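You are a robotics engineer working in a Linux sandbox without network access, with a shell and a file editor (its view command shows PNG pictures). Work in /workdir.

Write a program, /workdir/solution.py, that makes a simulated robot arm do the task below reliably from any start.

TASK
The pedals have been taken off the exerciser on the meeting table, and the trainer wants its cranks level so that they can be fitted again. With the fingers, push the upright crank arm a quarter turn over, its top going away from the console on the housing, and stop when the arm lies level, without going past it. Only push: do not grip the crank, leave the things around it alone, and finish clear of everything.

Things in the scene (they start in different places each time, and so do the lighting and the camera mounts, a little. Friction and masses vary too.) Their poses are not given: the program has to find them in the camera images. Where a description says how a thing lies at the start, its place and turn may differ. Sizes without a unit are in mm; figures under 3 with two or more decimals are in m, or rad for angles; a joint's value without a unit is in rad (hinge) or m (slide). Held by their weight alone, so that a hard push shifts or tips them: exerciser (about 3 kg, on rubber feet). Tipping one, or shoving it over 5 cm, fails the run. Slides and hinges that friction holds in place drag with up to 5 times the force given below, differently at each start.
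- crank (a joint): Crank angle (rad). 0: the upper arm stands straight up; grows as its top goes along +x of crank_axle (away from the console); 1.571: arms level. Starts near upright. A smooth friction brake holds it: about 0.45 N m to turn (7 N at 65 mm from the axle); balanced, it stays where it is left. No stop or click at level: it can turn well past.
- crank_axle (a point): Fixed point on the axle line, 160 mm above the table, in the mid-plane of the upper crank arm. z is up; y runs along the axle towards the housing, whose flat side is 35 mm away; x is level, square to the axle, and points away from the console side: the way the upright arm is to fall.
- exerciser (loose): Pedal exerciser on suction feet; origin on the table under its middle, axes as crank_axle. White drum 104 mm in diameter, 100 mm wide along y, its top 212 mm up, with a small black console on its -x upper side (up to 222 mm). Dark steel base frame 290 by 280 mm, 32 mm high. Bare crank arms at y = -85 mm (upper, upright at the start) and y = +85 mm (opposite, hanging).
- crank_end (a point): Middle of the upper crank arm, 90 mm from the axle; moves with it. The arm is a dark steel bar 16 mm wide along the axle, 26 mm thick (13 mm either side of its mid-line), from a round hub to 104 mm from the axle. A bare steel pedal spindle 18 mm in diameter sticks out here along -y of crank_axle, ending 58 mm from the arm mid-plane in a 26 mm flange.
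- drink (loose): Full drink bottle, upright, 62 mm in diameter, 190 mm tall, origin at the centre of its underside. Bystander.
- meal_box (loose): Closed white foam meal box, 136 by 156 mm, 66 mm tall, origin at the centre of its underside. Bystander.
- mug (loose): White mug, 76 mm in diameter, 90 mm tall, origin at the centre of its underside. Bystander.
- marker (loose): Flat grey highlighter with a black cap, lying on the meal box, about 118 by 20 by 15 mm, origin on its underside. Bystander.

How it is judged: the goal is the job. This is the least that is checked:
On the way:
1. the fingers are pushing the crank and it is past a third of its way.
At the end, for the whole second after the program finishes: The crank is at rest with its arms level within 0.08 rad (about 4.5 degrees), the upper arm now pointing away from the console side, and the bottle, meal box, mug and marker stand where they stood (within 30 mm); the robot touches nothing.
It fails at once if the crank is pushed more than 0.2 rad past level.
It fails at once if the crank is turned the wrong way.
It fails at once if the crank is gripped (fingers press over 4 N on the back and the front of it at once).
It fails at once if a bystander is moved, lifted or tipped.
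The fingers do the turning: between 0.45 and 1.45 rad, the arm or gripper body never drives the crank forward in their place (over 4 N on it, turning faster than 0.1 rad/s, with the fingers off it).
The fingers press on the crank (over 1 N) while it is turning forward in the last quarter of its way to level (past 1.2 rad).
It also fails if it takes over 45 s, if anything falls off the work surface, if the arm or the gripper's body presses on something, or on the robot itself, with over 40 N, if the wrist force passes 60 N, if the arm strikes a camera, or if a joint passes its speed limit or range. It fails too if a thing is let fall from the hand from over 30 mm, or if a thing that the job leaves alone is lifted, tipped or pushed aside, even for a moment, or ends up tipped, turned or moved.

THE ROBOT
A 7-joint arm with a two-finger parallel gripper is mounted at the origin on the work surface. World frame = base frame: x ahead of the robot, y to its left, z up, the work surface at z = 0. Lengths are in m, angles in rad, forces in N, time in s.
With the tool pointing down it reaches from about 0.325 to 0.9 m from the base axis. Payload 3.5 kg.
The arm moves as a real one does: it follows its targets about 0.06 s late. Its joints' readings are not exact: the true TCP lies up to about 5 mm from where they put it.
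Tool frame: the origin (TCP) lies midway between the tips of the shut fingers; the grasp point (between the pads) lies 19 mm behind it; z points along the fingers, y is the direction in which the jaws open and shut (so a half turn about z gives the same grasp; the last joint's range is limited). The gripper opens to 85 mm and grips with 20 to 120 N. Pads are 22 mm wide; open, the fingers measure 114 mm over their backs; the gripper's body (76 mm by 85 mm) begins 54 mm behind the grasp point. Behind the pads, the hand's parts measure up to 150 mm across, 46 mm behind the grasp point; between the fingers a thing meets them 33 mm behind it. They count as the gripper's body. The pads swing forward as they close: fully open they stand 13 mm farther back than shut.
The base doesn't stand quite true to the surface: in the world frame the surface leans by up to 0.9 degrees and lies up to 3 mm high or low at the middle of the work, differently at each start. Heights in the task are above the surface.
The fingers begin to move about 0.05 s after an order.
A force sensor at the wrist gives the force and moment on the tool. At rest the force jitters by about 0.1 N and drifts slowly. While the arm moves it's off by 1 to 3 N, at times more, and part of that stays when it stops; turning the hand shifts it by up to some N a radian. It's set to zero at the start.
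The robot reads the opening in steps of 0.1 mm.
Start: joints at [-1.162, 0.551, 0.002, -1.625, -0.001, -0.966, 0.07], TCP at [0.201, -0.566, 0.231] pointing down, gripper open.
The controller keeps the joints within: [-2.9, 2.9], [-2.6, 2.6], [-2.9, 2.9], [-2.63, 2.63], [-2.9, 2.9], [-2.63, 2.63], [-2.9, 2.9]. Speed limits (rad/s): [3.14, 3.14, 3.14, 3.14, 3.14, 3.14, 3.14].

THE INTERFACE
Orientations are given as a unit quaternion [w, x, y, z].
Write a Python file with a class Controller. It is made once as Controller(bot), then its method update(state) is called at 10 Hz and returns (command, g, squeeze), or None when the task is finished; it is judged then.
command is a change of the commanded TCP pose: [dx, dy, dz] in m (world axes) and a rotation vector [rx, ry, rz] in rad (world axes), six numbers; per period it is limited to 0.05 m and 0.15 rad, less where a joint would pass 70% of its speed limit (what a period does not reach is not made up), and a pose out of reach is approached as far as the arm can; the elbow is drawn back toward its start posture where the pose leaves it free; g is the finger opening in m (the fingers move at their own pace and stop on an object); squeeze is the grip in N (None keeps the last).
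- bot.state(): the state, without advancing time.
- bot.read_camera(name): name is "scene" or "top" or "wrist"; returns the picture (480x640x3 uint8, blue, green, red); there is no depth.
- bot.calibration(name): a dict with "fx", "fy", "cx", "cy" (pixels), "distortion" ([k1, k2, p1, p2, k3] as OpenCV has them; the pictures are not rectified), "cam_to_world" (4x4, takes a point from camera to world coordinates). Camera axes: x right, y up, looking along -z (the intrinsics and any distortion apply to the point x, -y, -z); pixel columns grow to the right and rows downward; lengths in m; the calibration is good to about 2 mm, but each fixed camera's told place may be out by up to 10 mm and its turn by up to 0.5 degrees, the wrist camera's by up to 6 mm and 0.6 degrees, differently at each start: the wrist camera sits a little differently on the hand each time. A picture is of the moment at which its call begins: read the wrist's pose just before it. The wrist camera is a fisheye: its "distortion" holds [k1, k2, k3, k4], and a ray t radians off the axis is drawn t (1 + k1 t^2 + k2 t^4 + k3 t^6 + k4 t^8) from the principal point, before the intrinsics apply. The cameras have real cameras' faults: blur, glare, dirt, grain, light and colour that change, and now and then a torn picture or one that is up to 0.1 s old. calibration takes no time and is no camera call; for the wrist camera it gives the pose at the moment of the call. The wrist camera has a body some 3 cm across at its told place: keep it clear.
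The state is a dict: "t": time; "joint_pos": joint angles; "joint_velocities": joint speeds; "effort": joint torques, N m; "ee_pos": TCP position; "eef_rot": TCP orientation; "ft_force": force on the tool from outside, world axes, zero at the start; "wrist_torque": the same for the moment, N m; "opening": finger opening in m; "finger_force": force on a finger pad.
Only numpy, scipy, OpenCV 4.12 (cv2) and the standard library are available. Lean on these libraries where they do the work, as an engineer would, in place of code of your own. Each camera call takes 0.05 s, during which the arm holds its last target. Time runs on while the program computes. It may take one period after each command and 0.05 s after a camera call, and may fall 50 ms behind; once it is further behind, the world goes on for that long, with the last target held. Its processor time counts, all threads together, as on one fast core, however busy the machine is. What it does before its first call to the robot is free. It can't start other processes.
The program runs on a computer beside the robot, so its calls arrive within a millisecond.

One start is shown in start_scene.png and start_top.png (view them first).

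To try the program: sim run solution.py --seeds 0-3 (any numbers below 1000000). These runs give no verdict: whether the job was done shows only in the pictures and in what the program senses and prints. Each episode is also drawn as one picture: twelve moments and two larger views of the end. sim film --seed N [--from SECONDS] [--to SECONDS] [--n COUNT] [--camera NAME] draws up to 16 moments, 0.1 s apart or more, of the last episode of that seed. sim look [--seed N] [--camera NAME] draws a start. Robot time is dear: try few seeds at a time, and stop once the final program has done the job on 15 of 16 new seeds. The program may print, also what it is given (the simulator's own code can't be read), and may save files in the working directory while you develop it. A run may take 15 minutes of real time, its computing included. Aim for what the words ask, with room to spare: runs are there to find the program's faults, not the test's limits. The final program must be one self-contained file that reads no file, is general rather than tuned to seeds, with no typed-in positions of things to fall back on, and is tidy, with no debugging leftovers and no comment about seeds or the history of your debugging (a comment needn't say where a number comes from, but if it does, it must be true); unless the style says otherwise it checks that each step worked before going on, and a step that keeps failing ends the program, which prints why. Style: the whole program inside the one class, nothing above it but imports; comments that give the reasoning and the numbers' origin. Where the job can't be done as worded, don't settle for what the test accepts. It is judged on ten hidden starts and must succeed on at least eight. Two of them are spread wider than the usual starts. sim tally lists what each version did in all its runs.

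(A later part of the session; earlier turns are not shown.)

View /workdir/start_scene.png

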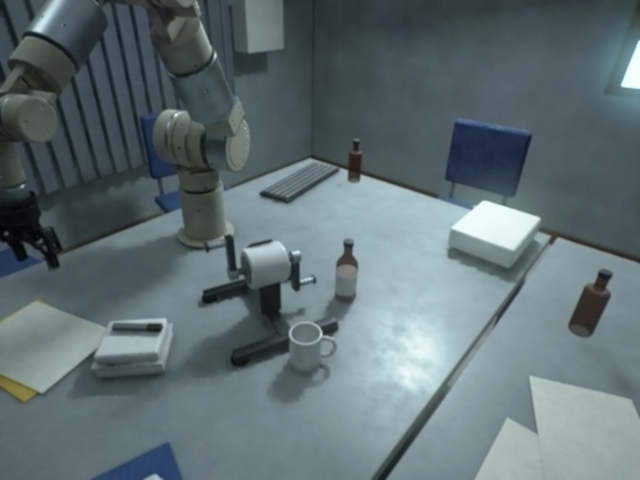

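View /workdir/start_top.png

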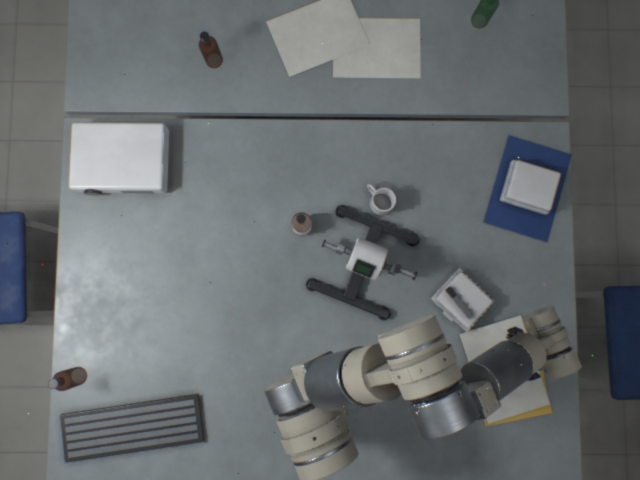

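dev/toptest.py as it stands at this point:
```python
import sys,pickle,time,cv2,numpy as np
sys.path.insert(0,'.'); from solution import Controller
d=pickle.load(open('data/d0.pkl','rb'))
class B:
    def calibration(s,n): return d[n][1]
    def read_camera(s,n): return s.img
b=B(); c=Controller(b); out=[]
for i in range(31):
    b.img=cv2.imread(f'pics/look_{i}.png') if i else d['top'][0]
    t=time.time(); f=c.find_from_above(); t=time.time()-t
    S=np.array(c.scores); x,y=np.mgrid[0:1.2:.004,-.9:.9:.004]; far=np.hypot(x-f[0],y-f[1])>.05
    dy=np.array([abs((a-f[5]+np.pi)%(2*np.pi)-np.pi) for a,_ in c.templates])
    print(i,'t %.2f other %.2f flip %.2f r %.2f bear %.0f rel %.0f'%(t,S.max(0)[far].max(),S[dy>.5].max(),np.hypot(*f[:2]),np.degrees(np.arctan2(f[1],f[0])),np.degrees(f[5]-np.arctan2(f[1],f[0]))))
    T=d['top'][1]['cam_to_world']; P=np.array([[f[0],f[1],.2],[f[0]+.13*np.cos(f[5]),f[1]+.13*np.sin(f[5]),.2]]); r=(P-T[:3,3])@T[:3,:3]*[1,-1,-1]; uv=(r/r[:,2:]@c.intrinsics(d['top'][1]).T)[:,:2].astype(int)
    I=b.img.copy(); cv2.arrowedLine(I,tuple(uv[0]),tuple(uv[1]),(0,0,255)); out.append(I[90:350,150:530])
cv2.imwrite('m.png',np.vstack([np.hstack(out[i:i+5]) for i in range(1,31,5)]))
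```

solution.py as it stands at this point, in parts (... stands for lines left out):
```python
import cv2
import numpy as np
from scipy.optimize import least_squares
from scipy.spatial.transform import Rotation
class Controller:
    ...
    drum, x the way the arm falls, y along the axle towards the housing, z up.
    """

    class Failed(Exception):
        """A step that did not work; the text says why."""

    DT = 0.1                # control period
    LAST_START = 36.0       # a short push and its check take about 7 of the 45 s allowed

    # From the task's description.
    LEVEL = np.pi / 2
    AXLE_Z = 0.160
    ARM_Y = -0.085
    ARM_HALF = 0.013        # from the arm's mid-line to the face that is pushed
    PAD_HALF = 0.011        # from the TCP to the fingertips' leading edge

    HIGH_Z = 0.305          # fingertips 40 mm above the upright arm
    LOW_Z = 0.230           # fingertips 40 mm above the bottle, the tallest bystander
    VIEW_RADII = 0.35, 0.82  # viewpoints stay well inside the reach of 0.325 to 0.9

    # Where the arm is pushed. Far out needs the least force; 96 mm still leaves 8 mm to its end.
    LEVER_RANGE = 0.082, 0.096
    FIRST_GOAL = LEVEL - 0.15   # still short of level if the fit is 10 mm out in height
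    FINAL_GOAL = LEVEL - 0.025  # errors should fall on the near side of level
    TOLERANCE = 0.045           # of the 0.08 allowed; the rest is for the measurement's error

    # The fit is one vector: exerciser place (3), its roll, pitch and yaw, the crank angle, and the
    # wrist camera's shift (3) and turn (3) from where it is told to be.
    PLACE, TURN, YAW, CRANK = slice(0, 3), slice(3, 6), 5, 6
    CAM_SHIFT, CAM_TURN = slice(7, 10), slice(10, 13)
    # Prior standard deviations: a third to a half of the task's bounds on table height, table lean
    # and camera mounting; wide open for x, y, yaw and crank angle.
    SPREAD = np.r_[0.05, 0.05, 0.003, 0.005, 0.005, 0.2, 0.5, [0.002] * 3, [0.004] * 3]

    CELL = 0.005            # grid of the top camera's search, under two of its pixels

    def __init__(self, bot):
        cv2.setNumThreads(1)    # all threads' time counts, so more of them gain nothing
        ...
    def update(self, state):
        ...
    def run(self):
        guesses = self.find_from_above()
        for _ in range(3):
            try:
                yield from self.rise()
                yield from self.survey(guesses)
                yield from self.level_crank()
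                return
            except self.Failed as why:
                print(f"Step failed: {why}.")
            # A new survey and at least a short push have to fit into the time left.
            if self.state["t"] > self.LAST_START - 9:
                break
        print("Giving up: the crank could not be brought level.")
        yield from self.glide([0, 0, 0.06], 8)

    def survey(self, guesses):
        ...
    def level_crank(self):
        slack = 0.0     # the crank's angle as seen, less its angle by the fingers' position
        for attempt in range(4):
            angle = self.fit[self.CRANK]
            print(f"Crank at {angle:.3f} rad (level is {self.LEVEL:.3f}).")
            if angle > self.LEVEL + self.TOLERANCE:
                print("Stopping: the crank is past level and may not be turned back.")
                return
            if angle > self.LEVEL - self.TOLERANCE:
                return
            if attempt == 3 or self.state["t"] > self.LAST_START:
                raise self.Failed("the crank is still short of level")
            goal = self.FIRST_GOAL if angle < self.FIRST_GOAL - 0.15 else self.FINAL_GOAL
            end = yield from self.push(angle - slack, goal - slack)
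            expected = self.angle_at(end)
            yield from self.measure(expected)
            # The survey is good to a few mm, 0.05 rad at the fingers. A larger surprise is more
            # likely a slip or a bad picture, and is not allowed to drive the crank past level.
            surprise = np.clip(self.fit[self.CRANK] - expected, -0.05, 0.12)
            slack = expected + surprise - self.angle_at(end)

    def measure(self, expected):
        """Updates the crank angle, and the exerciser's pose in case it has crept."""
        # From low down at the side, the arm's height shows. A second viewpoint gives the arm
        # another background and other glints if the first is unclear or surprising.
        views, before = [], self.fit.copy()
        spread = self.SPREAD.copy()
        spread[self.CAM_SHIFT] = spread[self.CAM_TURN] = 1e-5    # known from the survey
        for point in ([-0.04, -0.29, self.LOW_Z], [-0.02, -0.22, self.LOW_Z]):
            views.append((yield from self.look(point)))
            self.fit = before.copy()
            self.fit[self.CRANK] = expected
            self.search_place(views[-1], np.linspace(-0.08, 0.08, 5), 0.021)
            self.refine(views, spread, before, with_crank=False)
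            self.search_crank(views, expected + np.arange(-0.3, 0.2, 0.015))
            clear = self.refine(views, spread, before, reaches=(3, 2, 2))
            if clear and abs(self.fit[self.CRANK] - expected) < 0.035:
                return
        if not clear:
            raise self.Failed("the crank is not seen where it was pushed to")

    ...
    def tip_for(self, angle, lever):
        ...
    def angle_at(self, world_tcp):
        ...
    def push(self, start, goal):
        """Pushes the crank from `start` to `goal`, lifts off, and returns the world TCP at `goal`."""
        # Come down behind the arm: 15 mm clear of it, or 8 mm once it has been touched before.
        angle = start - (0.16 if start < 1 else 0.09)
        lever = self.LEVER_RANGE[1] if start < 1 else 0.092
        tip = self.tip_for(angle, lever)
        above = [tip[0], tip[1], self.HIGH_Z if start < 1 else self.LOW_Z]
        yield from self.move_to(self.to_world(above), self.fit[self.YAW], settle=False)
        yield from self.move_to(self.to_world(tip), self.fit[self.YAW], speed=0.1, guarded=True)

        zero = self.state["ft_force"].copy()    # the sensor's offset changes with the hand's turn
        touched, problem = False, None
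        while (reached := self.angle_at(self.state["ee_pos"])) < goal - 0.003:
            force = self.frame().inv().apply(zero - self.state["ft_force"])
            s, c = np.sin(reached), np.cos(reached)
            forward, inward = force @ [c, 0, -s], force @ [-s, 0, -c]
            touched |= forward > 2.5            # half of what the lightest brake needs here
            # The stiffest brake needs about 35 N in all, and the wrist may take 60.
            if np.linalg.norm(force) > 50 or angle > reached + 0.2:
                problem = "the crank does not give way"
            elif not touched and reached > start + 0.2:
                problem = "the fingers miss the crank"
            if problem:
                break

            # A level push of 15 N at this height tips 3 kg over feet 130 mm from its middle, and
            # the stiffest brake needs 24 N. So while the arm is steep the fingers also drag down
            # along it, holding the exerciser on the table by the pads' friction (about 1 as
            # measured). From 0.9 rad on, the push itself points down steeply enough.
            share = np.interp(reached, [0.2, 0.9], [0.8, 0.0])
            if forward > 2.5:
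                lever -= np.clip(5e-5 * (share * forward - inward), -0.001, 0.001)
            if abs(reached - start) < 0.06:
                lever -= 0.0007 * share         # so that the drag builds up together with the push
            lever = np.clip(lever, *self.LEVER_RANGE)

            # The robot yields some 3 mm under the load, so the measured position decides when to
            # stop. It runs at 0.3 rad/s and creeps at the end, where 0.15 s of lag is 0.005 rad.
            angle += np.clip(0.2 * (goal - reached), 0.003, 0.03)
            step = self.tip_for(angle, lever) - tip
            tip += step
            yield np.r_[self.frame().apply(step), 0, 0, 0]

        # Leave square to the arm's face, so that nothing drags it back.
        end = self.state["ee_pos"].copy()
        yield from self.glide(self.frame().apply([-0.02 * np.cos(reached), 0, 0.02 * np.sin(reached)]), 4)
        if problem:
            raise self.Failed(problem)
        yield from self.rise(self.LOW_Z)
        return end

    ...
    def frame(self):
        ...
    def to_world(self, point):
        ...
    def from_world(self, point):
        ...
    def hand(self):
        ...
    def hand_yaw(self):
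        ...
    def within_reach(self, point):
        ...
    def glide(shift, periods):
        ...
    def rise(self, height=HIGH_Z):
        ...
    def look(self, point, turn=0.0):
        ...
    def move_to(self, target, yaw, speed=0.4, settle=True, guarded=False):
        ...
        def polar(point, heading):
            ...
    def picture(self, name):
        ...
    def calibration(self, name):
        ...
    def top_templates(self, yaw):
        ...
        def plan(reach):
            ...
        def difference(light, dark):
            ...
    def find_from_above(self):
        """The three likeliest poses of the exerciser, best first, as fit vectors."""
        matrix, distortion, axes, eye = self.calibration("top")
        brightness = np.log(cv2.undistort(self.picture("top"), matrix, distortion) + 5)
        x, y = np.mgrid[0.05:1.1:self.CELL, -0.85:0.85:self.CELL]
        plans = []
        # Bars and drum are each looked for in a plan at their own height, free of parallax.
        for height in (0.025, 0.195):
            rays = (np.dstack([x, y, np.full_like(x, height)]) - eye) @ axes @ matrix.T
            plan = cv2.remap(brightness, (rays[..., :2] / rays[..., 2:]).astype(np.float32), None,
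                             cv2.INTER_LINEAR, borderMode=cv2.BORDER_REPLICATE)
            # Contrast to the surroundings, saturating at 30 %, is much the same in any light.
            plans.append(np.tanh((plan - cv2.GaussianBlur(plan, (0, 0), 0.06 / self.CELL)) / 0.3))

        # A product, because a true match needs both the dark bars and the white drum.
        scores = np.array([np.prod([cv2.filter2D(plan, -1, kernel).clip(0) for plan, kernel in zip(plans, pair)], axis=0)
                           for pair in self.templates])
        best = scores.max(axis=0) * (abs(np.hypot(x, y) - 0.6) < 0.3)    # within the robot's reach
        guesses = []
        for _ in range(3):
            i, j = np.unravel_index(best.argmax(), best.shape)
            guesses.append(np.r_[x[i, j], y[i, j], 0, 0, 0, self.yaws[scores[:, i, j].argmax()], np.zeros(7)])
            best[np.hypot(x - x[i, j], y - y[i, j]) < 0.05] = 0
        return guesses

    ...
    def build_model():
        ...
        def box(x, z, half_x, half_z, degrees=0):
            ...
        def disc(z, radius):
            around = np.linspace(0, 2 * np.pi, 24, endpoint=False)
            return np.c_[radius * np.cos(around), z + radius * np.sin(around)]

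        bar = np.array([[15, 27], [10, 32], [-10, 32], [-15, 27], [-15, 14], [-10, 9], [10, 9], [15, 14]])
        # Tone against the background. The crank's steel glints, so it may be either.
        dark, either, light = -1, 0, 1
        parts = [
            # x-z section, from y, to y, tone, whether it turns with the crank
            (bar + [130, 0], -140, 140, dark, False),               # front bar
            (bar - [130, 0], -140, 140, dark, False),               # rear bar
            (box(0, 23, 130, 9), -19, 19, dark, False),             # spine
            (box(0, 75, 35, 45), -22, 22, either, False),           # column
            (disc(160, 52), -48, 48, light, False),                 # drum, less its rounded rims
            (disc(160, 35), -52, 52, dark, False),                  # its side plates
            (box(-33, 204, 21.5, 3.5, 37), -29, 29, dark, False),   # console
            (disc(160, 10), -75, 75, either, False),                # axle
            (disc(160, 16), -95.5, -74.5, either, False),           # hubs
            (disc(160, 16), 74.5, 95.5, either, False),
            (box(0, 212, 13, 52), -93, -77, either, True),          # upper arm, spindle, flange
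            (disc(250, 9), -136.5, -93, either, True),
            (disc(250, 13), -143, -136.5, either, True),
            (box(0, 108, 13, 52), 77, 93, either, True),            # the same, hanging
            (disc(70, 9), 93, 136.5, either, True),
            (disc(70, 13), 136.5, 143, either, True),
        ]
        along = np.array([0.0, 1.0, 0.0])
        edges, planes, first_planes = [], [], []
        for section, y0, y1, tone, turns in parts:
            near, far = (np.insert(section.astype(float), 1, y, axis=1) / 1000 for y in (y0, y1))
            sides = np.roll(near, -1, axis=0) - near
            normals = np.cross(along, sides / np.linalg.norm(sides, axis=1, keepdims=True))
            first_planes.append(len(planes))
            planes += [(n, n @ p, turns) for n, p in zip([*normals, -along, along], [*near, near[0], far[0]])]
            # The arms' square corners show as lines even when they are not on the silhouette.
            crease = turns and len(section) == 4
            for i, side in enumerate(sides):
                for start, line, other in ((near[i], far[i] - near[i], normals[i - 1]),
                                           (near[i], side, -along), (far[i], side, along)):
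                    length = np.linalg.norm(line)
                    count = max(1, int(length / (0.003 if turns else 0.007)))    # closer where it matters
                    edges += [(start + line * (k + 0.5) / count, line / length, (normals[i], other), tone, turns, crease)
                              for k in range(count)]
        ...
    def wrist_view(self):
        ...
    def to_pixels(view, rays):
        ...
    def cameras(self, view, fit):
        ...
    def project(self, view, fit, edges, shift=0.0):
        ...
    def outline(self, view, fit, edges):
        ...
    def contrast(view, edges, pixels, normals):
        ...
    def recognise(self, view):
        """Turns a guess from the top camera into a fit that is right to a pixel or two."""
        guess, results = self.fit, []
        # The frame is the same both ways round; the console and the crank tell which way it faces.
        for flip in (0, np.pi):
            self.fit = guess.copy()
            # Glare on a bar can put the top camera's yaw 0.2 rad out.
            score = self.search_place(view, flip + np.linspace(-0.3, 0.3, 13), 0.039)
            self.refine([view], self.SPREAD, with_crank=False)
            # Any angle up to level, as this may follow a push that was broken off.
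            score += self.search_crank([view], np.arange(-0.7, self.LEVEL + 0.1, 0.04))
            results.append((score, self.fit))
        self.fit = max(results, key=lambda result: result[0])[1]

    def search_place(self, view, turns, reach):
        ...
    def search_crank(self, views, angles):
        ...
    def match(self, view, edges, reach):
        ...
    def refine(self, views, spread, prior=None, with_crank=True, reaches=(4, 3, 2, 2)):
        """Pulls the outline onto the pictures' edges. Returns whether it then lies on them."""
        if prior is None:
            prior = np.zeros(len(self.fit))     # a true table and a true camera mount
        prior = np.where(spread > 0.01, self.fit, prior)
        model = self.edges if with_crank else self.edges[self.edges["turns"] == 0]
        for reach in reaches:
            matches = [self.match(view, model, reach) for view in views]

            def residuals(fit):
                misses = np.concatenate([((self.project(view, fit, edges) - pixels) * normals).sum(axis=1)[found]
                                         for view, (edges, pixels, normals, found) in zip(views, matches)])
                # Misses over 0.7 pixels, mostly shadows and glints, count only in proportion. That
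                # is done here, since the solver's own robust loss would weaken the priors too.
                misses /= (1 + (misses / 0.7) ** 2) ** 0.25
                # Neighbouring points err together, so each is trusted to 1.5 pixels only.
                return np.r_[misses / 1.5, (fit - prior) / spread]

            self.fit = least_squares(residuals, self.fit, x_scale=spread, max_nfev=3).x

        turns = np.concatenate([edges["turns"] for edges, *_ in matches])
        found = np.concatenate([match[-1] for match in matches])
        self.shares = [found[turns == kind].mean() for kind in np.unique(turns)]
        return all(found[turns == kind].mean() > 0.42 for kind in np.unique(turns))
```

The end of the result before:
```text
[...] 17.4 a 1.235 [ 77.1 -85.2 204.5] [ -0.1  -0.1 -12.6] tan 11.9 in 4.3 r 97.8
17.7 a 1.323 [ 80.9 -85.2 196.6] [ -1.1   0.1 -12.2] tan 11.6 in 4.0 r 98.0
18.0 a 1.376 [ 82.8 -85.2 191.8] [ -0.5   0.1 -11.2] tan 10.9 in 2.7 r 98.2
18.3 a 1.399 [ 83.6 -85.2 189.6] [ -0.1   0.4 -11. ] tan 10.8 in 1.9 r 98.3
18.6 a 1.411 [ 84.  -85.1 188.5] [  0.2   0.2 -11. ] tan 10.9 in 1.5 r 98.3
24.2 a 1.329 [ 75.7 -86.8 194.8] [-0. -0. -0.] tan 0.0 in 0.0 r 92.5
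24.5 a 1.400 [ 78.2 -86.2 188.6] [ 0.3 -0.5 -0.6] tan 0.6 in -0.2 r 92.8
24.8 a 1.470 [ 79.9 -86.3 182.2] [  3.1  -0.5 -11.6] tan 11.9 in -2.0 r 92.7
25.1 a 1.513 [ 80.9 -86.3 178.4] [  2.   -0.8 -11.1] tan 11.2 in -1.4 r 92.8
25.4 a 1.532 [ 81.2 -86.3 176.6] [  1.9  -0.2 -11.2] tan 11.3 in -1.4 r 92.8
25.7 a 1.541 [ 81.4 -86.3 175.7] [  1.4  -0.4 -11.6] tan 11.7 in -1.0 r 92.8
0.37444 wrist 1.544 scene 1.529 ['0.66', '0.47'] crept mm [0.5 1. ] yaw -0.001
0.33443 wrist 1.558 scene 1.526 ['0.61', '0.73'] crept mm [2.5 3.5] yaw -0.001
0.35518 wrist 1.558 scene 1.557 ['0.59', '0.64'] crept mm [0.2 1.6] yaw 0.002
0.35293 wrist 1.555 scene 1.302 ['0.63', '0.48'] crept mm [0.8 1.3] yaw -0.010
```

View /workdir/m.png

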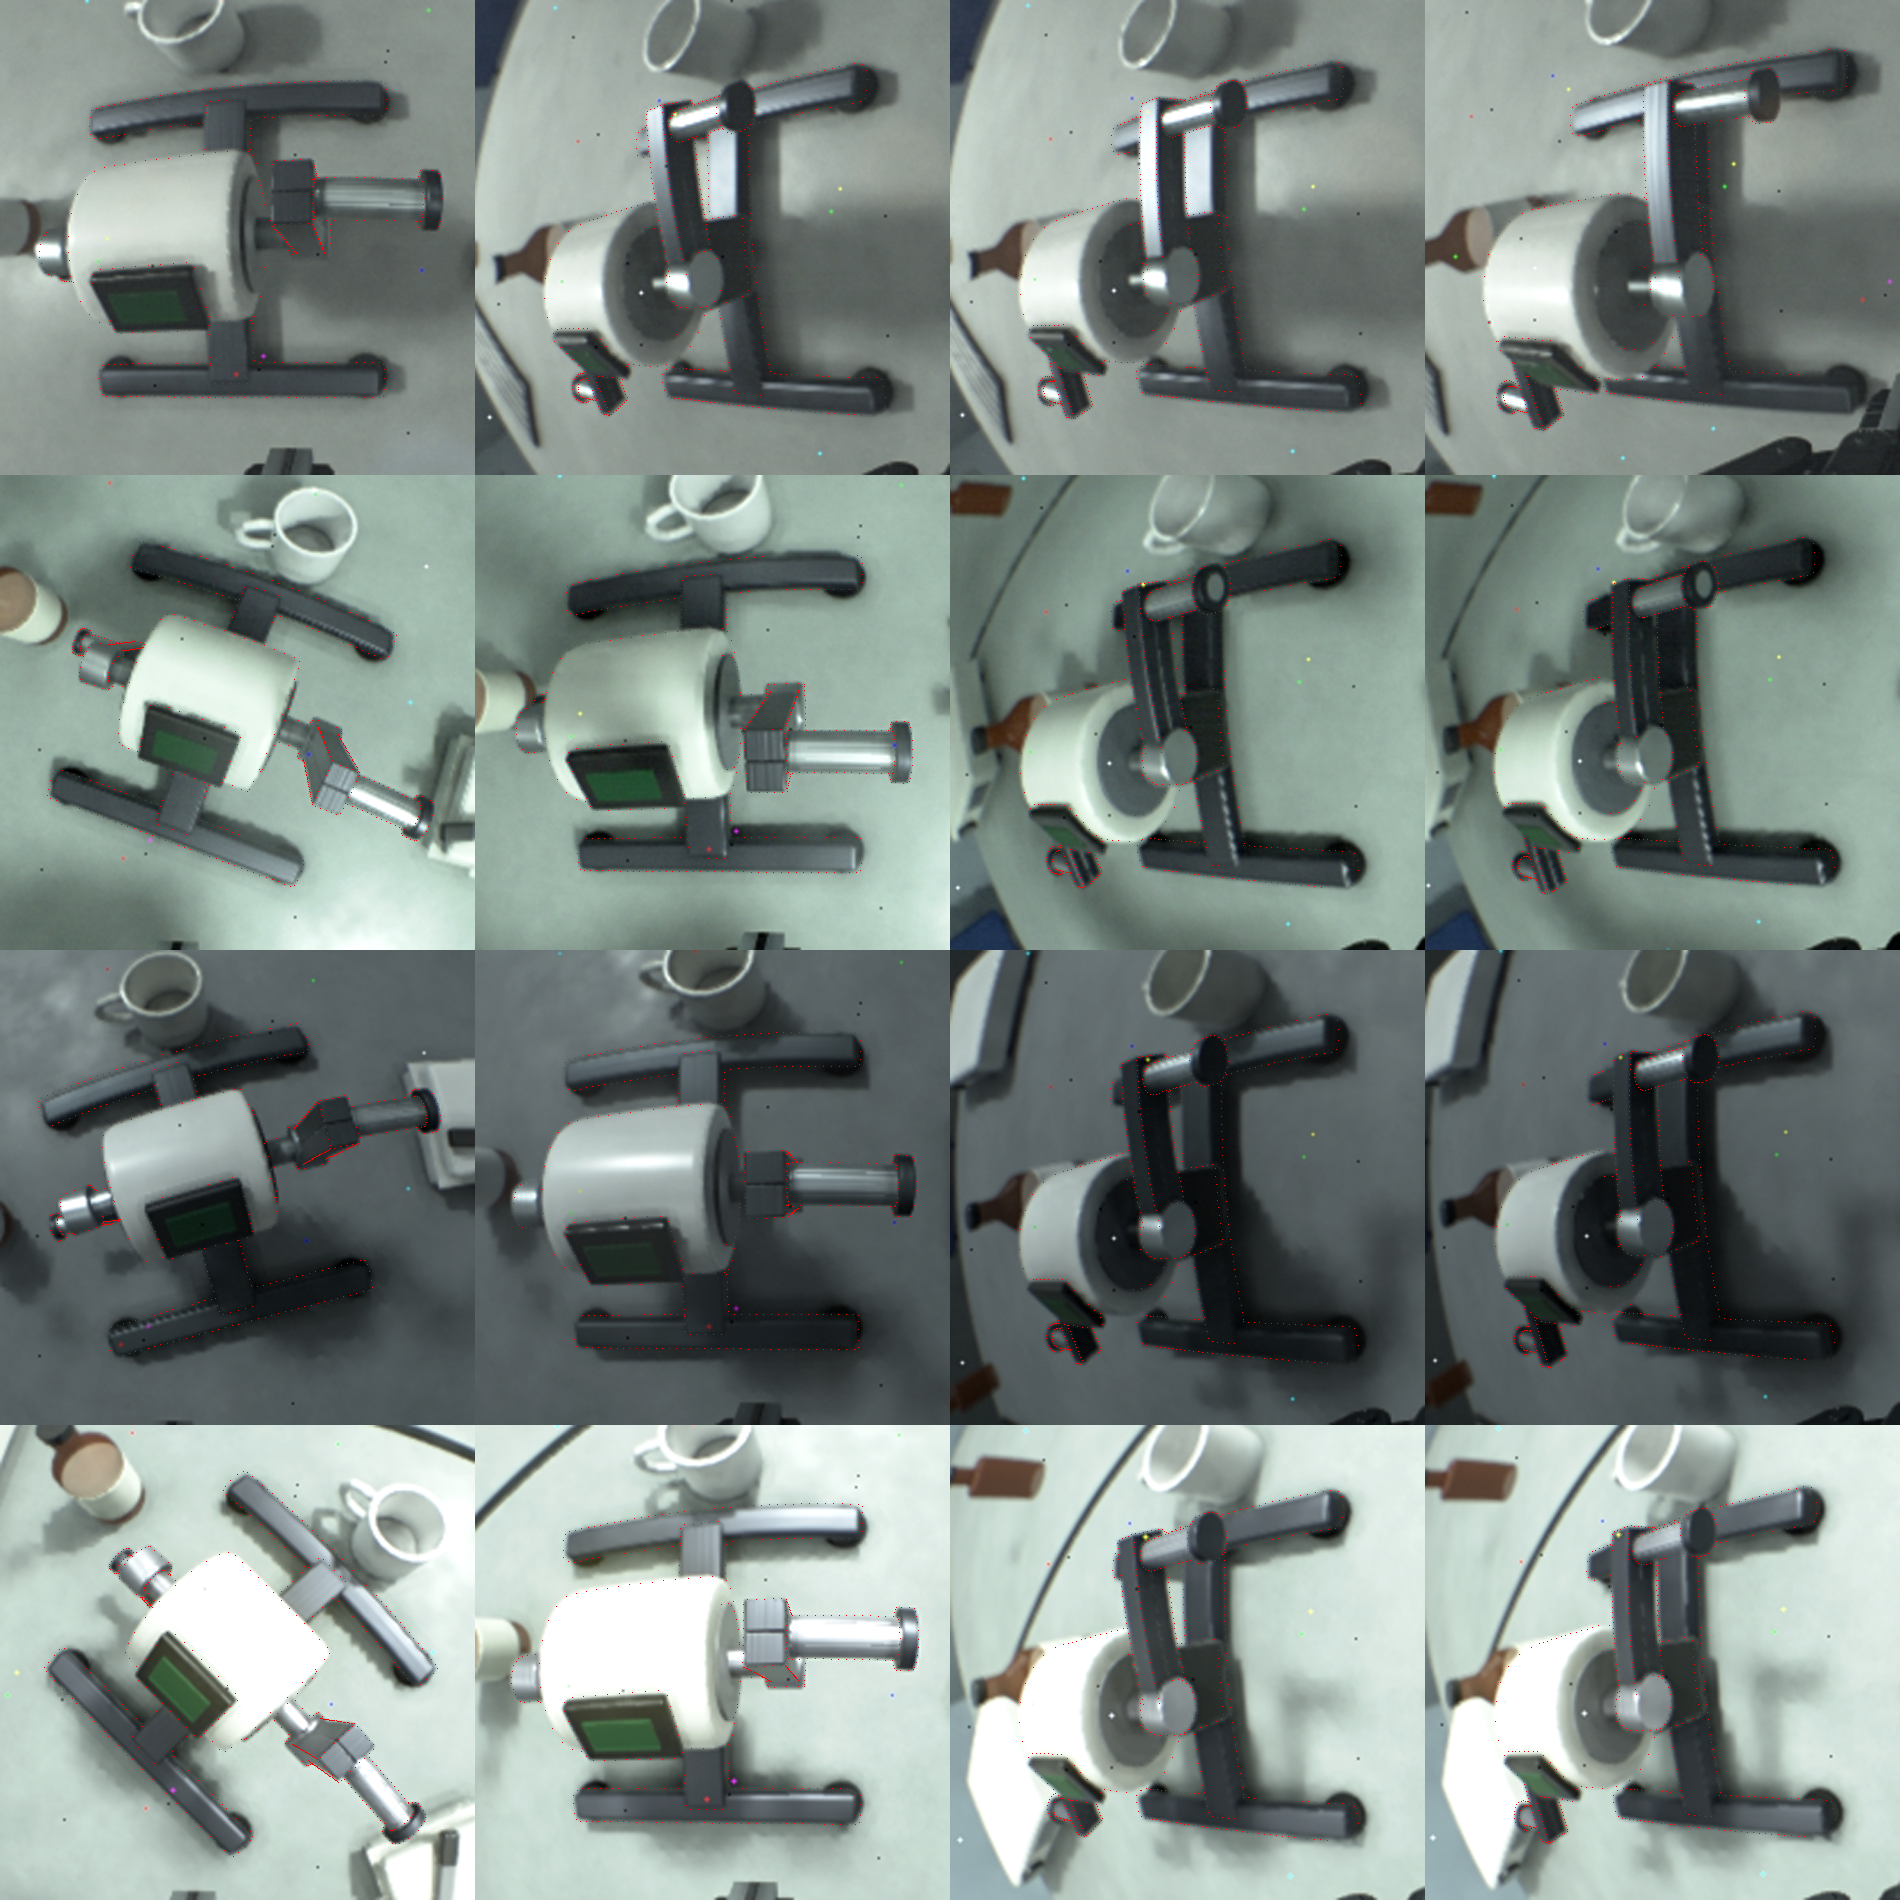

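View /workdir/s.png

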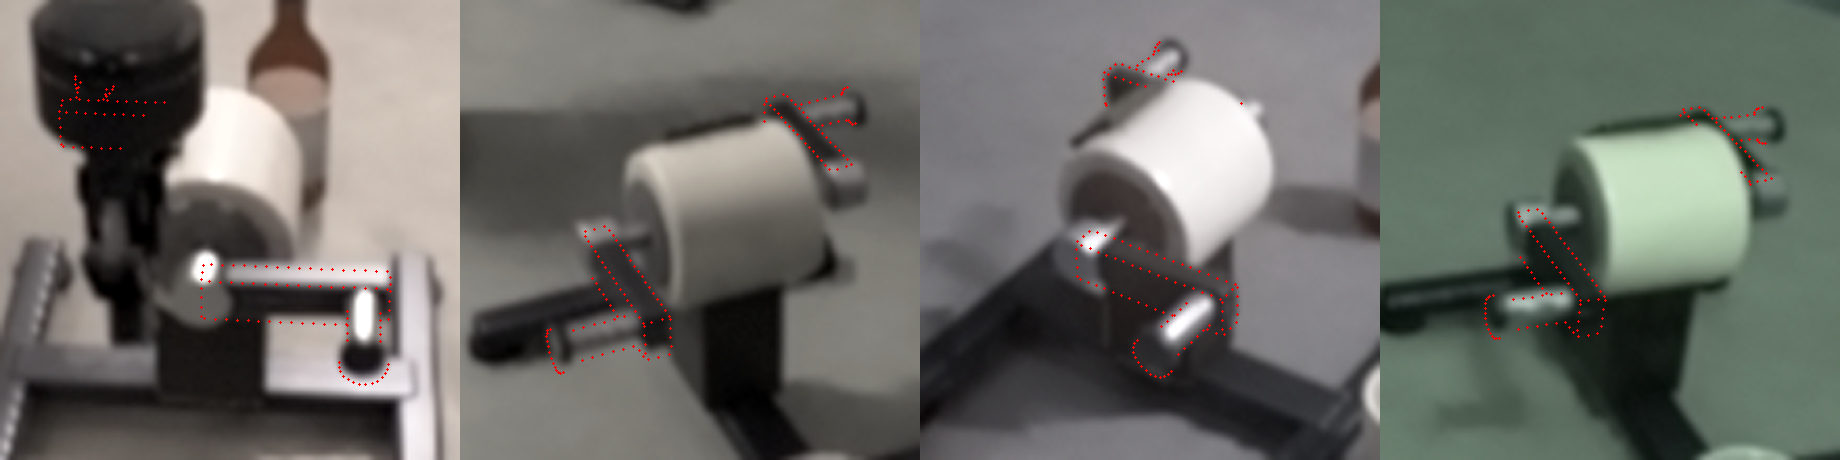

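```bash
cd /workdir; python3 - <<'E'
s=open('solution.py').read()
def rep(a,b):
    global s
    assert s.count(a)==1,a
    s=s.replace(a,b)
rep("LAST_START = 36.0       # a short push and its check take about 7 of the 45 s allowed","LAST_START = 35.0       # a short push and its check take 7 to 8 of the 45 s allowed")
rep("    PAD_HALF = 0.011 ","    ARM_END = 0.104\n    PAD_HALF = 0.011 ")
rep("""    # Prior standard deviations: a third to a half of the task's bounds on table height, table lean
    # and camera mounting; wide open for x, y, yaw and crank angle.""","""    # Prior standard deviations: about a third of the task's bounds on height (the table's and the
    # TCP's together), table lean and camera mounting; wide open for x, y, yaw and crank angle.""")
rep("""            # A new survey and at least a short push have to fit into the time left.
            if self.state["t"] > self.LAST_START - 9:""","""            # A new survey, about 8 s, and at least a short push have to fit into the time left.
            if self.state["t"] > self.LAST_START - 8:""")
rep("""        for attempt in range(4):
            angle = self.fit[self.CRANK]""","""        while True:
            angle = self.fit[self.CRANK]""")
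rep("""            if attempt == 3 or self.state["t"] > self.LAST_START:
                raise self.Failed("the crank is still short of level")
            goal = self.FIRST_GOAL if angle < self.FIRST_GOAL - 0.15 else self.FINAL_GOAL
""","""            # A long push is worth splitting; within 0.3 rad of level, the rest is pushed in one.
            goal = self.FIRST_GOAL if angle < self.LEVEL - 0.3 else self.FINAL_GOAL
            if self.state["t"] + (goal - angle) / 0.3 > self.LAST_START + 1:    # at 0.3 rad/s
                raise self.Failed("the crank is still short of level and time is running out")
""")
rep("expected = self.angle_at(end)\n","expected = self.angle_at(end) + slack\n")
rep("""        above = [tip[0], tip[1], self.HIGH_Z if start < 1 else self.LOW_Z]
""","""        above = [tip[0], tip[1], max(self.LOW_Z, self.AXLE_Z + self.ARM_END * np.cos(start) + 0.04)]
""")
rep("""        # Come down behind the arm: 15 mm clear of it, or 8 mm once it has been touched before.
        angle = start - (0.16 if start < 1 else 0.09)
        lever = self.LEVER_RANGE[1] if start < 1 else 0.092
""","""        # Come down from 40 mm over the arm's end to 15 mm behind the arm. A low arm is met from
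        # above instead, where 8 mm will do, and a little farther in, with the whole tip over it.
        gap, lever = (0.015, self.LEVER_RANGE[1]) if start < 1 else (0.008, 0.092)
        angle = start - gap / lever
""")
rep("""            # Glare on a bar can put the top camera's yaw 0.2 rad out.
            score = self.search_place(view, flip + np.linspace(-0.3, 0.3, 13), 0.039)""","""            # Glare on a bar can put the top camera's yaw nearly 0.3 rad out.
            score = self.search_place(view, flip + np.linspace(-0.45, 0.45, 19), 0.039)""")
rep("""        self.shares = [found[turns == kind].mean() for kind in np.unique(turns)]
""","""        # Of the fixed parts' points a true fit finds over half and a false one under a third; of
        # the crank's, two thirds or more against a third with the angle wrong.
""")
rep("            if forward > 2.5:\n                lever -= np.clip","            if forward > 2.5:                   # 0.05 mm per newton missing, at most 1 mm a period\n                lever -= np.clip")
rep("""            if clear and abs(self.fit[self.CRANK] - expected) < 0.035:""","""            if clear and abs(self.fit[self.CRANK] - expected) < 0.035:     # 3 mm at the fingers""")
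open('solution.py','w').write(s)
w=open('dev/wrap.txt').read().replace("np.round(s.shares, 2), ","")
open('dev/wrap.txt','w').write(w)
open('dev/fault.txt','w').write('''

_Logged = Controller
class Controller(_Logged):
    _n = 0; _m = 0
    def survey(s, guesses):
        s._n += 1
        if s._n == 1:
            bad = guesses[0].copy(); bad[1] -= 0.25; guesses = [bad] + guesses
        yield from super().survey(guesses)
        if s._n == 1:
            s.fit[:3] += s.frame().apply([0, -0.09, 0])
''')
E
for s in $(seq 31 80); do sim look --seed $s --camera top >/dev/null; done
cat > dev/toptest.py <<'E'
import sys,pickle,time,cv2,numpy as np
sys.path.insert(0,'.'); from solution import Controller
d=pickle.load(open('data/d0.pkl','rb'))
class B:
    def calibration(s,n): return d[n][1]
    def read_camera(s,n): return s.img
b=B(); c=Controller(b); out=[]; R=[]
for i in range(1,81):
    b.img=cv2.imread(f'pics/look_{i}.png'); f=c.find_from_above()[0]; be=np.arctan2(f[1],f[0]); R.append([np.hypot(*f[:2]),be,f[5]-be])
    K,_,A,e=c.calibration('top'); P=np.array([[f[0],f[1],.2],[f[0]+.13*np.cos(f[5]),f[1]+.13*np.sin(f[5]),.2]]); r=(P-e)@A@K.T; uv=(r/r[:,2:])[:,:2].astype(int)
    I=b.img.copy(); cv2.arrowedLine(I,tuple(uv[0]),tuple(uv[1]),(0,0,255)); out.append(I[uv[0,1]-80:uv[0,1]+80,uv[0,0]-80:uv[0,0]+80])
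print(np.min(R,0),np.max(R,0))
cv2.imwrite('m.png',np.vstack([np.hstack(out[i:i+10]) for i in range(0,80,10)]))
E
python3 dev/toptest.py
python3 - <<'E'
import pickle,glob,numpy as np
for k in ('0.37444','0.33443','0.35518','0.35293'):
    _,log,_=pickle.load(open(f'data/run_{k}.pkl','rb')); seg=[];o=[]
    for s in log:
        if s['where'][-2:]==['push','move_to']: seg.append(s['ft_force'])
        elif seg: a=np.array(seg[-12:]); o.append(np.linalg.norm(a-a[0],axis=1).max().round(1)); seg=[]
    print(k,'force wander on descent',o)
E
cat solution.py dev/wrap.txt dev/fault.txt > dev/faulty.py; sim run dev/faulty.py --seeds 10
```

View /workdir/m.png

```text
[ 0.44161635 -0.50160405 -0.84780181] [0.705762   0.40861848 1.04116606]
0.37444 force wander on descent [np.float64(1.1), np.float64(2.1)]
0.33443 force wander on descent [np.float64(1.2), np.float64(2.9)]
0.35518 force wander on descent [np.float64(0.9), np.float64(1.5)]
0.35293 force wander on descent [np.float64(1.3), np.float64(1.4)]
seed 10: ran (42.43 s, 1.83 s of it while the program computed)
  peaks (forces smoothed over 0.04 s; joint_speed as a share of its limit): {'wrist_N': 17.15, 'joint_speed': 0.38}
  printed:
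      t 3.9 n 1 False [ 0.6498 -0.3303 -0.0004  0.0001  0.      2.3085 -0.0256 -0.      0.0001 -0.0002  0.     -0.0001 -0.    ]
      t 5.6 n 1 True [ 0.6699 -0.0793 -0.0033  0.0021 -0.0073 -0.4156  0.0391  0.      0.0004 -0.0014 -0.0048 -0.0002 -0.0001]
      t 10.8 n 3 True [ 0.6685 -0.0823 -0.0031 -0.0022  0.0181 -0.4112  0.0112  0.0023 -0.0004 -0.0016  0.004   0.0058  0.0004]
    Crank at 0.011 rad (level is 1.571).
    Step failed: the fingers miss the crank.
      t 16.8 n 1 True [ 0.6703 -0.0794 -0.0033  0.0031 -0.0055 -0.4188  0.0385 -0.      0.0004 -0.0014 -0.0039  0.0007  0.0002]
      t 21.9 n 3 True [ 0.669  -0.0822 -0.0031 -0.002   0.018  -0.4136  0.0097  0.0023 -0.0005 -0.0016  0.0038  0.005   0.0023]
    Crank at 0.010 rad (level is 1.571).
      expected 1.419
      t 33.4 n 1 True [ 0.6708 -0.0802 -0.0035 -0.006   0.0151 -0.4153  1.436   0.0023 -0.0005 -0.0016  0.0038  0.005   0.0023]
    Crank at 1.436 rad (level is 1.571).
      expected 1.543
      t 40.6 n 1 True [ 0.6703 -0.0815 -0.0032 -0.0101  0.015  -0.4164  1.552   0.0023 -0.0005 -0.0016  0.0038  0.005   0.0023]
    Crank at 1.552 rad (level is 1.571).
    saved 0.39893
seed 10 drawn, picture: /workdir/pics/film_14_10.png
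1 run
```

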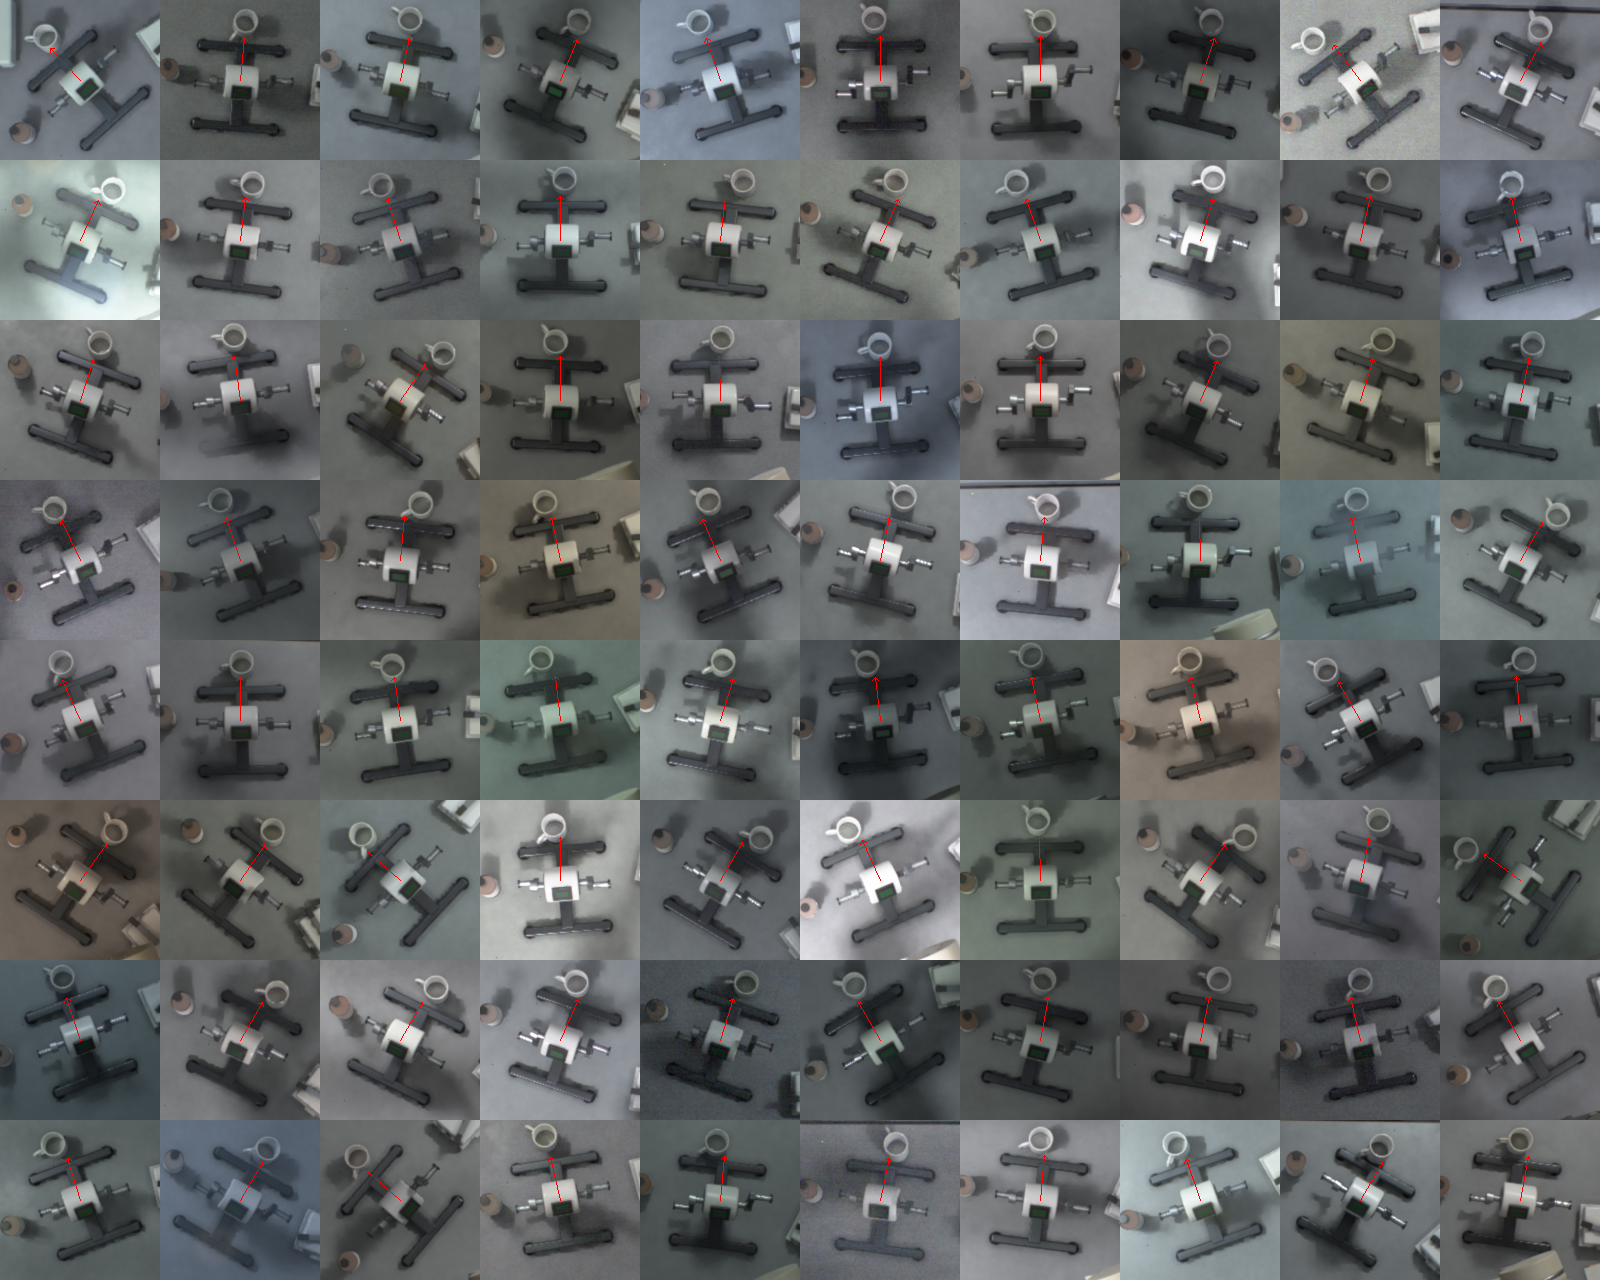

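```bash
cd /workdir; sed -n 1,225p solution.py; awk 'length>120{print FILENAME": "FNR": "length}' solution.py; python3 - <<'E'
exec(open('dev/toptest.py').read().split('print(np.min')[0])
R=np.array(R)
for k in range(3):
    o=np.argsort(R[:,k]); print([(int(i+1),R[i].round(2).tolist()) for i in (*o[:2],*o[-2:])])
E
```

```text
import cv2
import numpy as np
from scipy.optimize import least_squares
from scipy.spatial.transform import Rotation


class Controller:
    """Pushes the upright crank of a pedal exerciser over until it lies level.

    1. The top camera finds the exerciser roughly (its calibration may be 30 mm out at the table).
    2. An outline model is fitted to three wrist pictures. That gives the exerciser's pose, the
       crank angle and the error in the wrist camera's mounting.
    3. The shut fingers, pointing down, push the back of the arm round to a little short of level.
       Shut and on one side only, they cannot grip it.
    4. The crank cannot be turned back, so its angle is measured from the side, the rest is pushed
       with that correction, and the result is measured again.

    Points are in the exerciser's frame unless they are called world: origin on the table under the
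    drum, x the way the arm falls, y along the axle towards the housing, z up.
    """

    class Failed(Exception):
        """A step that did not work; the text says why."""

    DT = 0.1                # control period
    LAST_START = 35.0       # a short push and its check take 7 to 8 of the 45 s allowed

    # From the task's description.
    LEVEL = np.pi / 2
    AXLE_Z = 0.160
    ARM_Y = -0.085
    ARM_HALF = 0.013        # from the arm's mid-line to the face that is pushed
    ARM_END = 0.104
    PAD_HALF = 0.011        # from the TCP to the fingertips' leading edge

    HIGH_Z = 0.305          # fingertips 40 mm above the upright arm
    LOW_Z = 0.230           # fingertips 40 mm above the bottle, the tallest bystander
    VIEW_RADII = 0.35, 0.82  # viewpoints stay well inside the reach of 0.325 to 0.9

    # Where the arm is pushed. Far out needs the least force; 96 mm still leaves 8 mm to its end.
    LEVER_RANGE = 0.082, 0.096
    FIRST_GOAL = LEVEL - 0.15   # still short of level if the fit is 10 mm out in height
    FINAL_GOAL = LEVEL - 0.025  # errors should fall on the near side of level
    TOLERANCE = 0.045           # of the 0.08 allowed; the rest is for the measurement's error

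    # The fit is one vector: exerciser place (3), its roll, pitch and yaw, the crank angle, and the
    # wrist camera's shift (3) and turn (3) from where it is told to be.
    PLACE, TURN, YAW, CRANK = slice(0, 3), slice(3, 6), 5, 6
    CAM_SHIFT, CAM_TURN = slice(7, 10), slice(10, 13)
    # Prior standard deviations: about a third of the task's bounds on height (the table's and the
    # TCP's together), table lean and camera mounting; wide open for x, y, yaw and crank angle.
    SPREAD = np.r_[0.05, 0.05, 0.003, 0.005, 0.005, 0.2, 0.5, [0.002] * 3, [0.004] * 3]

    CELL = 0.005            # grid of the top camera's search, under two of its pixels

    def __init__(self, bot):
        cv2.setNumThreads(1)    # all threads' time counts, so more of them gain nothing
        self.edges, self.planes, self.first_planes = self.build_model()
        self.yaws = np.radians(np.arange(-180, 180, 6))
        self.templates = [self.top_templates(yaw) for yaw in self.yaws]
        self.bot = bot
        self.state = None
        self.fit = None
        self.script = self.run()

    def update(self, state):
        self.state = state
        command = next(self.script, None)
        # The fingers stay shut, firmly enough to act as one stiff tip.
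        return None if command is None else (command, 0.0, 60.0)

    # ---------------------------------------------------------------- the job
    # Steps are generators that yield one command per period.

    def run(self):
        guesses = self.find_from_above()
        for _ in range(3):
            try:
                yield from self.rise()
                yield from self.survey(guesses)
                yield from self.level_crank()
                return
            except self.Failed as why:
                print(f"Step failed: {why}.")
            # A new survey, about 8 s, and at least a short push have to fit into the time left.
            if self.state["t"] > self.LAST_START - 8:
                break
        print("Giving up: the crank could not be brought level.")
        yield from self.glide([0, 0, 0.06], 8)

    def survey(self, guesses):
        """Fits the model to three wrist views, starting from the first guess that proves right."""
        for guess in guesses:
            self.fit = guess.copy()
            # The camera is 76 mm ahead of the TCP, so this puts it about over the drum.
            bearing = np.arctan2(guess[1], guess[0])
            outward = np.array([np.cos(bearing), np.sin(bearing), 0])
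            yield from self.move_to(self.within_reach(guess[self.PLACE] - 0.09 * outward + [0, 0, 0.36]), bearing)
            views = [self.wrist_view()]
            self.recognise(views[0])
            if self.refine(views, self.SPREAD):
                break
        else:
            raise self.Failed("the wrist camera does not find the exerciser")

        # A quarter turn of the hand tells the camera's offset from the exerciser's place. It is
        # made towards the middle of the last joint's range.
        side = -1 if np.sin(self.fit[self.YAW] - bearing) > 0 else 1
        views.append((yield from self.look([0, -0.065 - 0.1 * side, self.HIGH_Z], side * np.pi / 2)))
        # The last view is from the posture of the push, so that it shares its joint errors.
        views.append((yield from self.look([-0.08, self.ARM_Y, self.HIGH_Z])))
        if not self.refine(views, self.SPREAD):
            raise self.Failed("the wrist views of the exerciser do not agree")

    def level_crank(self):
        slack = 0.0     # the crank's angle as seen, less its angle by the fingers' position
        while True:
            angle = self.fit[self.CRANK]
            print(f"Crank at {angle:.3f} rad (level is {self.LEVEL:.3f}).")
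            if angle > self.LEVEL + self.TOLERANCE:
                print("Stopping: the crank is past level and may not be turned back.")
                return
            if angle > self.LEVEL - self.TOLERANCE:
                return
            # A long push is worth splitting; within 0.3 rad of level, the rest is pushed in one.
            goal = self.FIRST_GOAL if angle < self.LEVEL - 0.3 else self.FINAL_GOAL
            if self.state["t"] + (goal - angle) / 0.3 > self.LAST_START + 1:    # at 0.3 rad/s
                raise self.Failed("the crank is still short of level and time is running out")
            end = yield from self.push(angle - slack, goal - slack)
            expected = self.angle_at(end) + slack
            yield from self.measure(expected)
            # The survey is good to a few mm, 0.05 rad at the fingers. A larger surprise is more
            # likely a slip or a bad picture, and is not allowed to drive the crank past level.
            surprise = np.clip(self.fit[self.CRANK] - expected, -0.05, 0.12)
            slack = expected + surprise - self.angle_at(end)

    def measure(self, expected):
        """Updates the crank angle, and the exerciser's pose in case it has crept."""
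        # From low down at the side, the arm's height shows. A second viewpoint gives the arm
        # another background and other glints if the first is unclear or surprising.
        views, before = [], self.fit.copy()
        spread = self.SPREAD.copy()
        spread[self.CAM_SHIFT] = spread[self.CAM_TURN] = 1e-5    # known from the survey
        for point in ([-0.04, -0.29, self.LOW_Z], [-0.02, -0.22, self.LOW_Z]):
            views.append((yield from self.look(point)))
            self.fit = before.copy()
            self.fit[self.CRANK] = expected
            self.search_place(views[-1], np.linspace(-0.08, 0.08, 5), 0.021)
            self.refine(views, spread, before, with_crank=False)
            self.search_crank(views, expected + np.arange(-0.3, 0.2, 0.015))
            clear = self.refine(views, spread, before, reaches=(3, 2, 2))
            if clear and abs(self.fit[self.CRANK] - expected) < 0.035:     # 3 mm at the fingers
                return
        if not clear:
            raise self.Failed("the crank is not seen where it was pushed to")

    # ---------------------------------------------------------------- pushing

    def tip_for(self, angle, lever):
        """The TCP that puts the fingertips' leading edge on the arm's back, `lever` from the axle."""
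        s, c = np.sin(angle), np.cos(angle)
        return np.array([lever * s - self.ARM_HALF * c - self.PAD_HALF, self.ARM_Y,
                         self.AXLE_Z + lever * c + self.ARM_HALF * s])

    def angle_at(self, world_tcp):
        """The crank angle at which the arm's back touches the fingertips: tip_for in reverse."""
        x, _, z = self.from_world(world_tcp) + [self.PAD_HALF, 0, -self.AXLE_Z]
        return np.arctan2(x, z) + np.arcsin(self.ARM_HALF / np.hypot(x, z))

    def push(self, start, goal):
        """Pushes the crank from `start` to `goal`, lifts off, and returns the world TCP at `goal`."""
        # Come down from 40 mm over the arm's end to 15 mm behind the arm. A low arm is met from
        # above instead, where 8 mm will do, and a little farther in, with the whole tip over it.
        gap, lever = (0.015, self.LEVER_RANGE[1]) if start < 1 else (0.008, 0.092)
        angle = start - gap / lever
        tip = self.tip_for(angle, lever)
        above = [tip[0], tip[1], max(self.LOW_Z, self.AXLE_Z + self.ARM_END * np.cos(start) + 0.04)]
        yield from self.move_to(self.to_world(above), self.fit[self.YAW], settle=False)
        yield from self.move_to(self.to_world(tip), self.fit[self.YAW], speed=0.1, guarded=True)

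        zero = self.state["ft_force"].copy()    # the sensor's offset changes with the hand's turn
        touched, problem = False, None
        while (reached := self.angle_at(self.state["ee_pos"])) < goal - 0.003:
            force = self.frame().inv().apply(zero - self.state["ft_force"])
            s, c = np.sin(reached), np.cos(reached)
            forward, inward = force @ [c, 0, -s], force @ [-s, 0, -c]
            touched |= forward > 2.5            # half of what the lightest brake needs here
            # The stiffest brake needs about 35 N in all, and the wrist may take 60.
            if np.linalg.norm(force) > 50 or angle > reached + 0.2:
                problem = "the crank does not give way"
            elif not touched and reached > start + 0.2:
                problem = "the fingers miss the crank"
            if problem:
                break

            # A level push of 15 N at this height tips 3 kg over feet 130 mm from its middle, and
            # the stiffest brake needs 24 N. So while the arm is steep the fingers also drag down
            # along it, holding the exerciser on the table by the pads' friction (about 1 as
            # measured). From 0.9 rad on, the push itself points down steeply enough.
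            share = np.interp(reached, [0.2, 0.9], [0.8, 0.0])
            if forward > 2.5:                   # 0.05 mm per newton missing, at most 1 mm a period
                lever -= np.clip(5e-5 * (share * forward - inward), -0.001, 0.001)
            if abs(reached - start) < 0.06:
                lever -= 0.0007 * share         # so that the drag builds up together with the push
            lever = np.clip(lever, *self.LEVER_RANGE)

            # The robot yields some 3 mm under the load, so the measured position decides when to
            # stop. It runs at 0.3 rad/s and creeps at the end, where 0.15 s of lag is 0.005 rad.
            angle += np.clip(0.2 * (goal - reached), 0.003, 0.03)
            step = self.tip_for(angle, lever) - tip
            tip += step
            yield np.r_[self.frame().apply(step), 0, 0, 0]

        # Leave square to the arm's face, so that nothing drags it back.
        end = self.state["ee_pos"].copy()
        yield from self.glide(self.frame().apply([-0.02 * np.cos(reached), 0, 0.02 * np.sin(reached)]), 4)
        if problem:
            raise self.Failed(problem)
        yield from self.rise(self.LOW_Z)
        return end

    # ---------------------------------------------------------------- motion

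    def frame(self):
        return Rotation.from_euler("xyz", self.fit[self.TURN])
solution.py: 346: 121
solution.py: 411: 121
[(47, [0.44, 0.28, -0.07]), (70, [0.45, 0.24, 0.29]), (76, [0.7, 0.19, -0.4]), (10, [0.71, -0.13, -0.4])]
[(80, [0.53, -0.5, 0.29]), (72, [0.62, -0.48, -0.04]), (1, [0.66, 0.38, 0.35]), (19, [0.53, 0.41, -0.62])]
[(23, [0.67, 0.22, -0.85]), (58, [0.5, 0.15, -0.78]), (73, [0.49, -0.01, 0.85]), (60, [0.51, -0.1, 1.04])]
```

```bash
cd /workdir; python3 - <<'E'
s=open('solution.py').read()
def rep(a,b):
    global s
    assert s.count(a)==1,a
    s=s.replace(a,b)
rep("    LAST_START = 35.0       # a short push and its check take 7 to 8 of the 45 s allowed\n","    TIME_LIMIT = 45.0\n")
rep("""            # A new survey, about 8 s, and at least a short push have to fit into the time left.
            if self.state["t"] > self.LAST_START - 8:""","""            # A new survey and a short push, up to 9 s each, have to fit into the time left.
            if self.state["t"] + 18 > self.TIME_LIMIT:""")
rep("""            if self.state["t"] + (goal - angle) / 0.3 > self.LAST_START + 1:    # at 0.3 rad/s
""","""            # A push runs at 0.3 rad/s; its approach, slow end and check take up to 9 s more.
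            if self.state["t"] + (goal - angle) / 0.3 + 9 > self.TIME_LIMIT:
""")
rep("is not allowed to drive the crank past level.","is only partly made up, lest the crank overshoot.")
rep("""        scores = np.array([np.prod([cv2.filter2D(plan, -1, kernel).clip(0) for plan, kernel in zip(plans, pair)], axis=0)
                           for pair in self.templates])""","""        scores = np.array([cv2.filter2D(plans[0], -1, bars).clip(0) * cv2.filter2D(plans[1], -1, drum).clip(0)
                           for bars, drum in self.templates])""")
rep("""                    edges += [(start + line * (k + 0.5) / count, line / length, (normals[i], other), tone, turns, crease)
                              for k in range(count)]""","""                    edges += [(start + line * share, line / length, (normals[i], other), tone, turns, crease)
                              for share in (np.arange(count) + 0.5) / count]""")
open('solution.py','w').write(s)
E
sim run solution.py --seeds 47,58,60,80
```

```text
seed 47: ran (28.28 s, 0.68 s of it while the program computed)
  peaks (forces smoothed over 0.04 s; joint_speed as a share of its limit): {'wrist_N': 17.6, 'joint_speed': 0.42}
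  printed:
    Crank at 0.291 rad (level is 1.571).
    Crank at 1.444 rad (level is 1.571).
    Crank at 1.554 rad (level is 1.571).
seed 58: ran (27.73 s, 0.83 s of it while the program computed)
  peaks (forces smoothed over 0.04 s; joint_speed as a share of its limit): {'wrist_N': 11.42, 'joint_speed': 0.41}
  printed:
    Crank at 0.216 rad (level is 1.571).
    Crank at 1.410 rad (level is 1.571).
    Crank at 1.558 rad (level is 1.571).
seed 60: ran (27.57 s, 0.78 s of it while the program computed)
  peaks (forces smoothed over 0.04 s; joint_speed as a share of its limit): {'wrist_N': 17.35, 'joint_speed': 0.4}
  printed:
    Crank at 0.211 rad (level is 1.571).
    Crank at 1.430 rad (level is 1.571).
    Crank at 1.537 rad (level is 1.571).
seed 80: ran (27.77 s, 0.68 s of it while the program computed)
  peaks (forces smoothed over 0.04 s; joint_speed as a share of its limit): {'wrist_N': 11.79, 'joint_speed': 0.39}
  printed:
    Crank at 0.050 rad (level is 1.571).
    Crank at 1.394 rad (level is 1.571).
    Crank at 1.553 rad (level is 1.571).
seed 47 drawn, picture: /workdir/pics/film_18_47.png
seed 58 drawn, picture: /workdir/pics/film_18_58.png
seed 60 drawn, picture: /workdir/pics/film_18_60.png
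seed 80 drawn, picture: /workdir/pics/film_18_80.png
4 run
```

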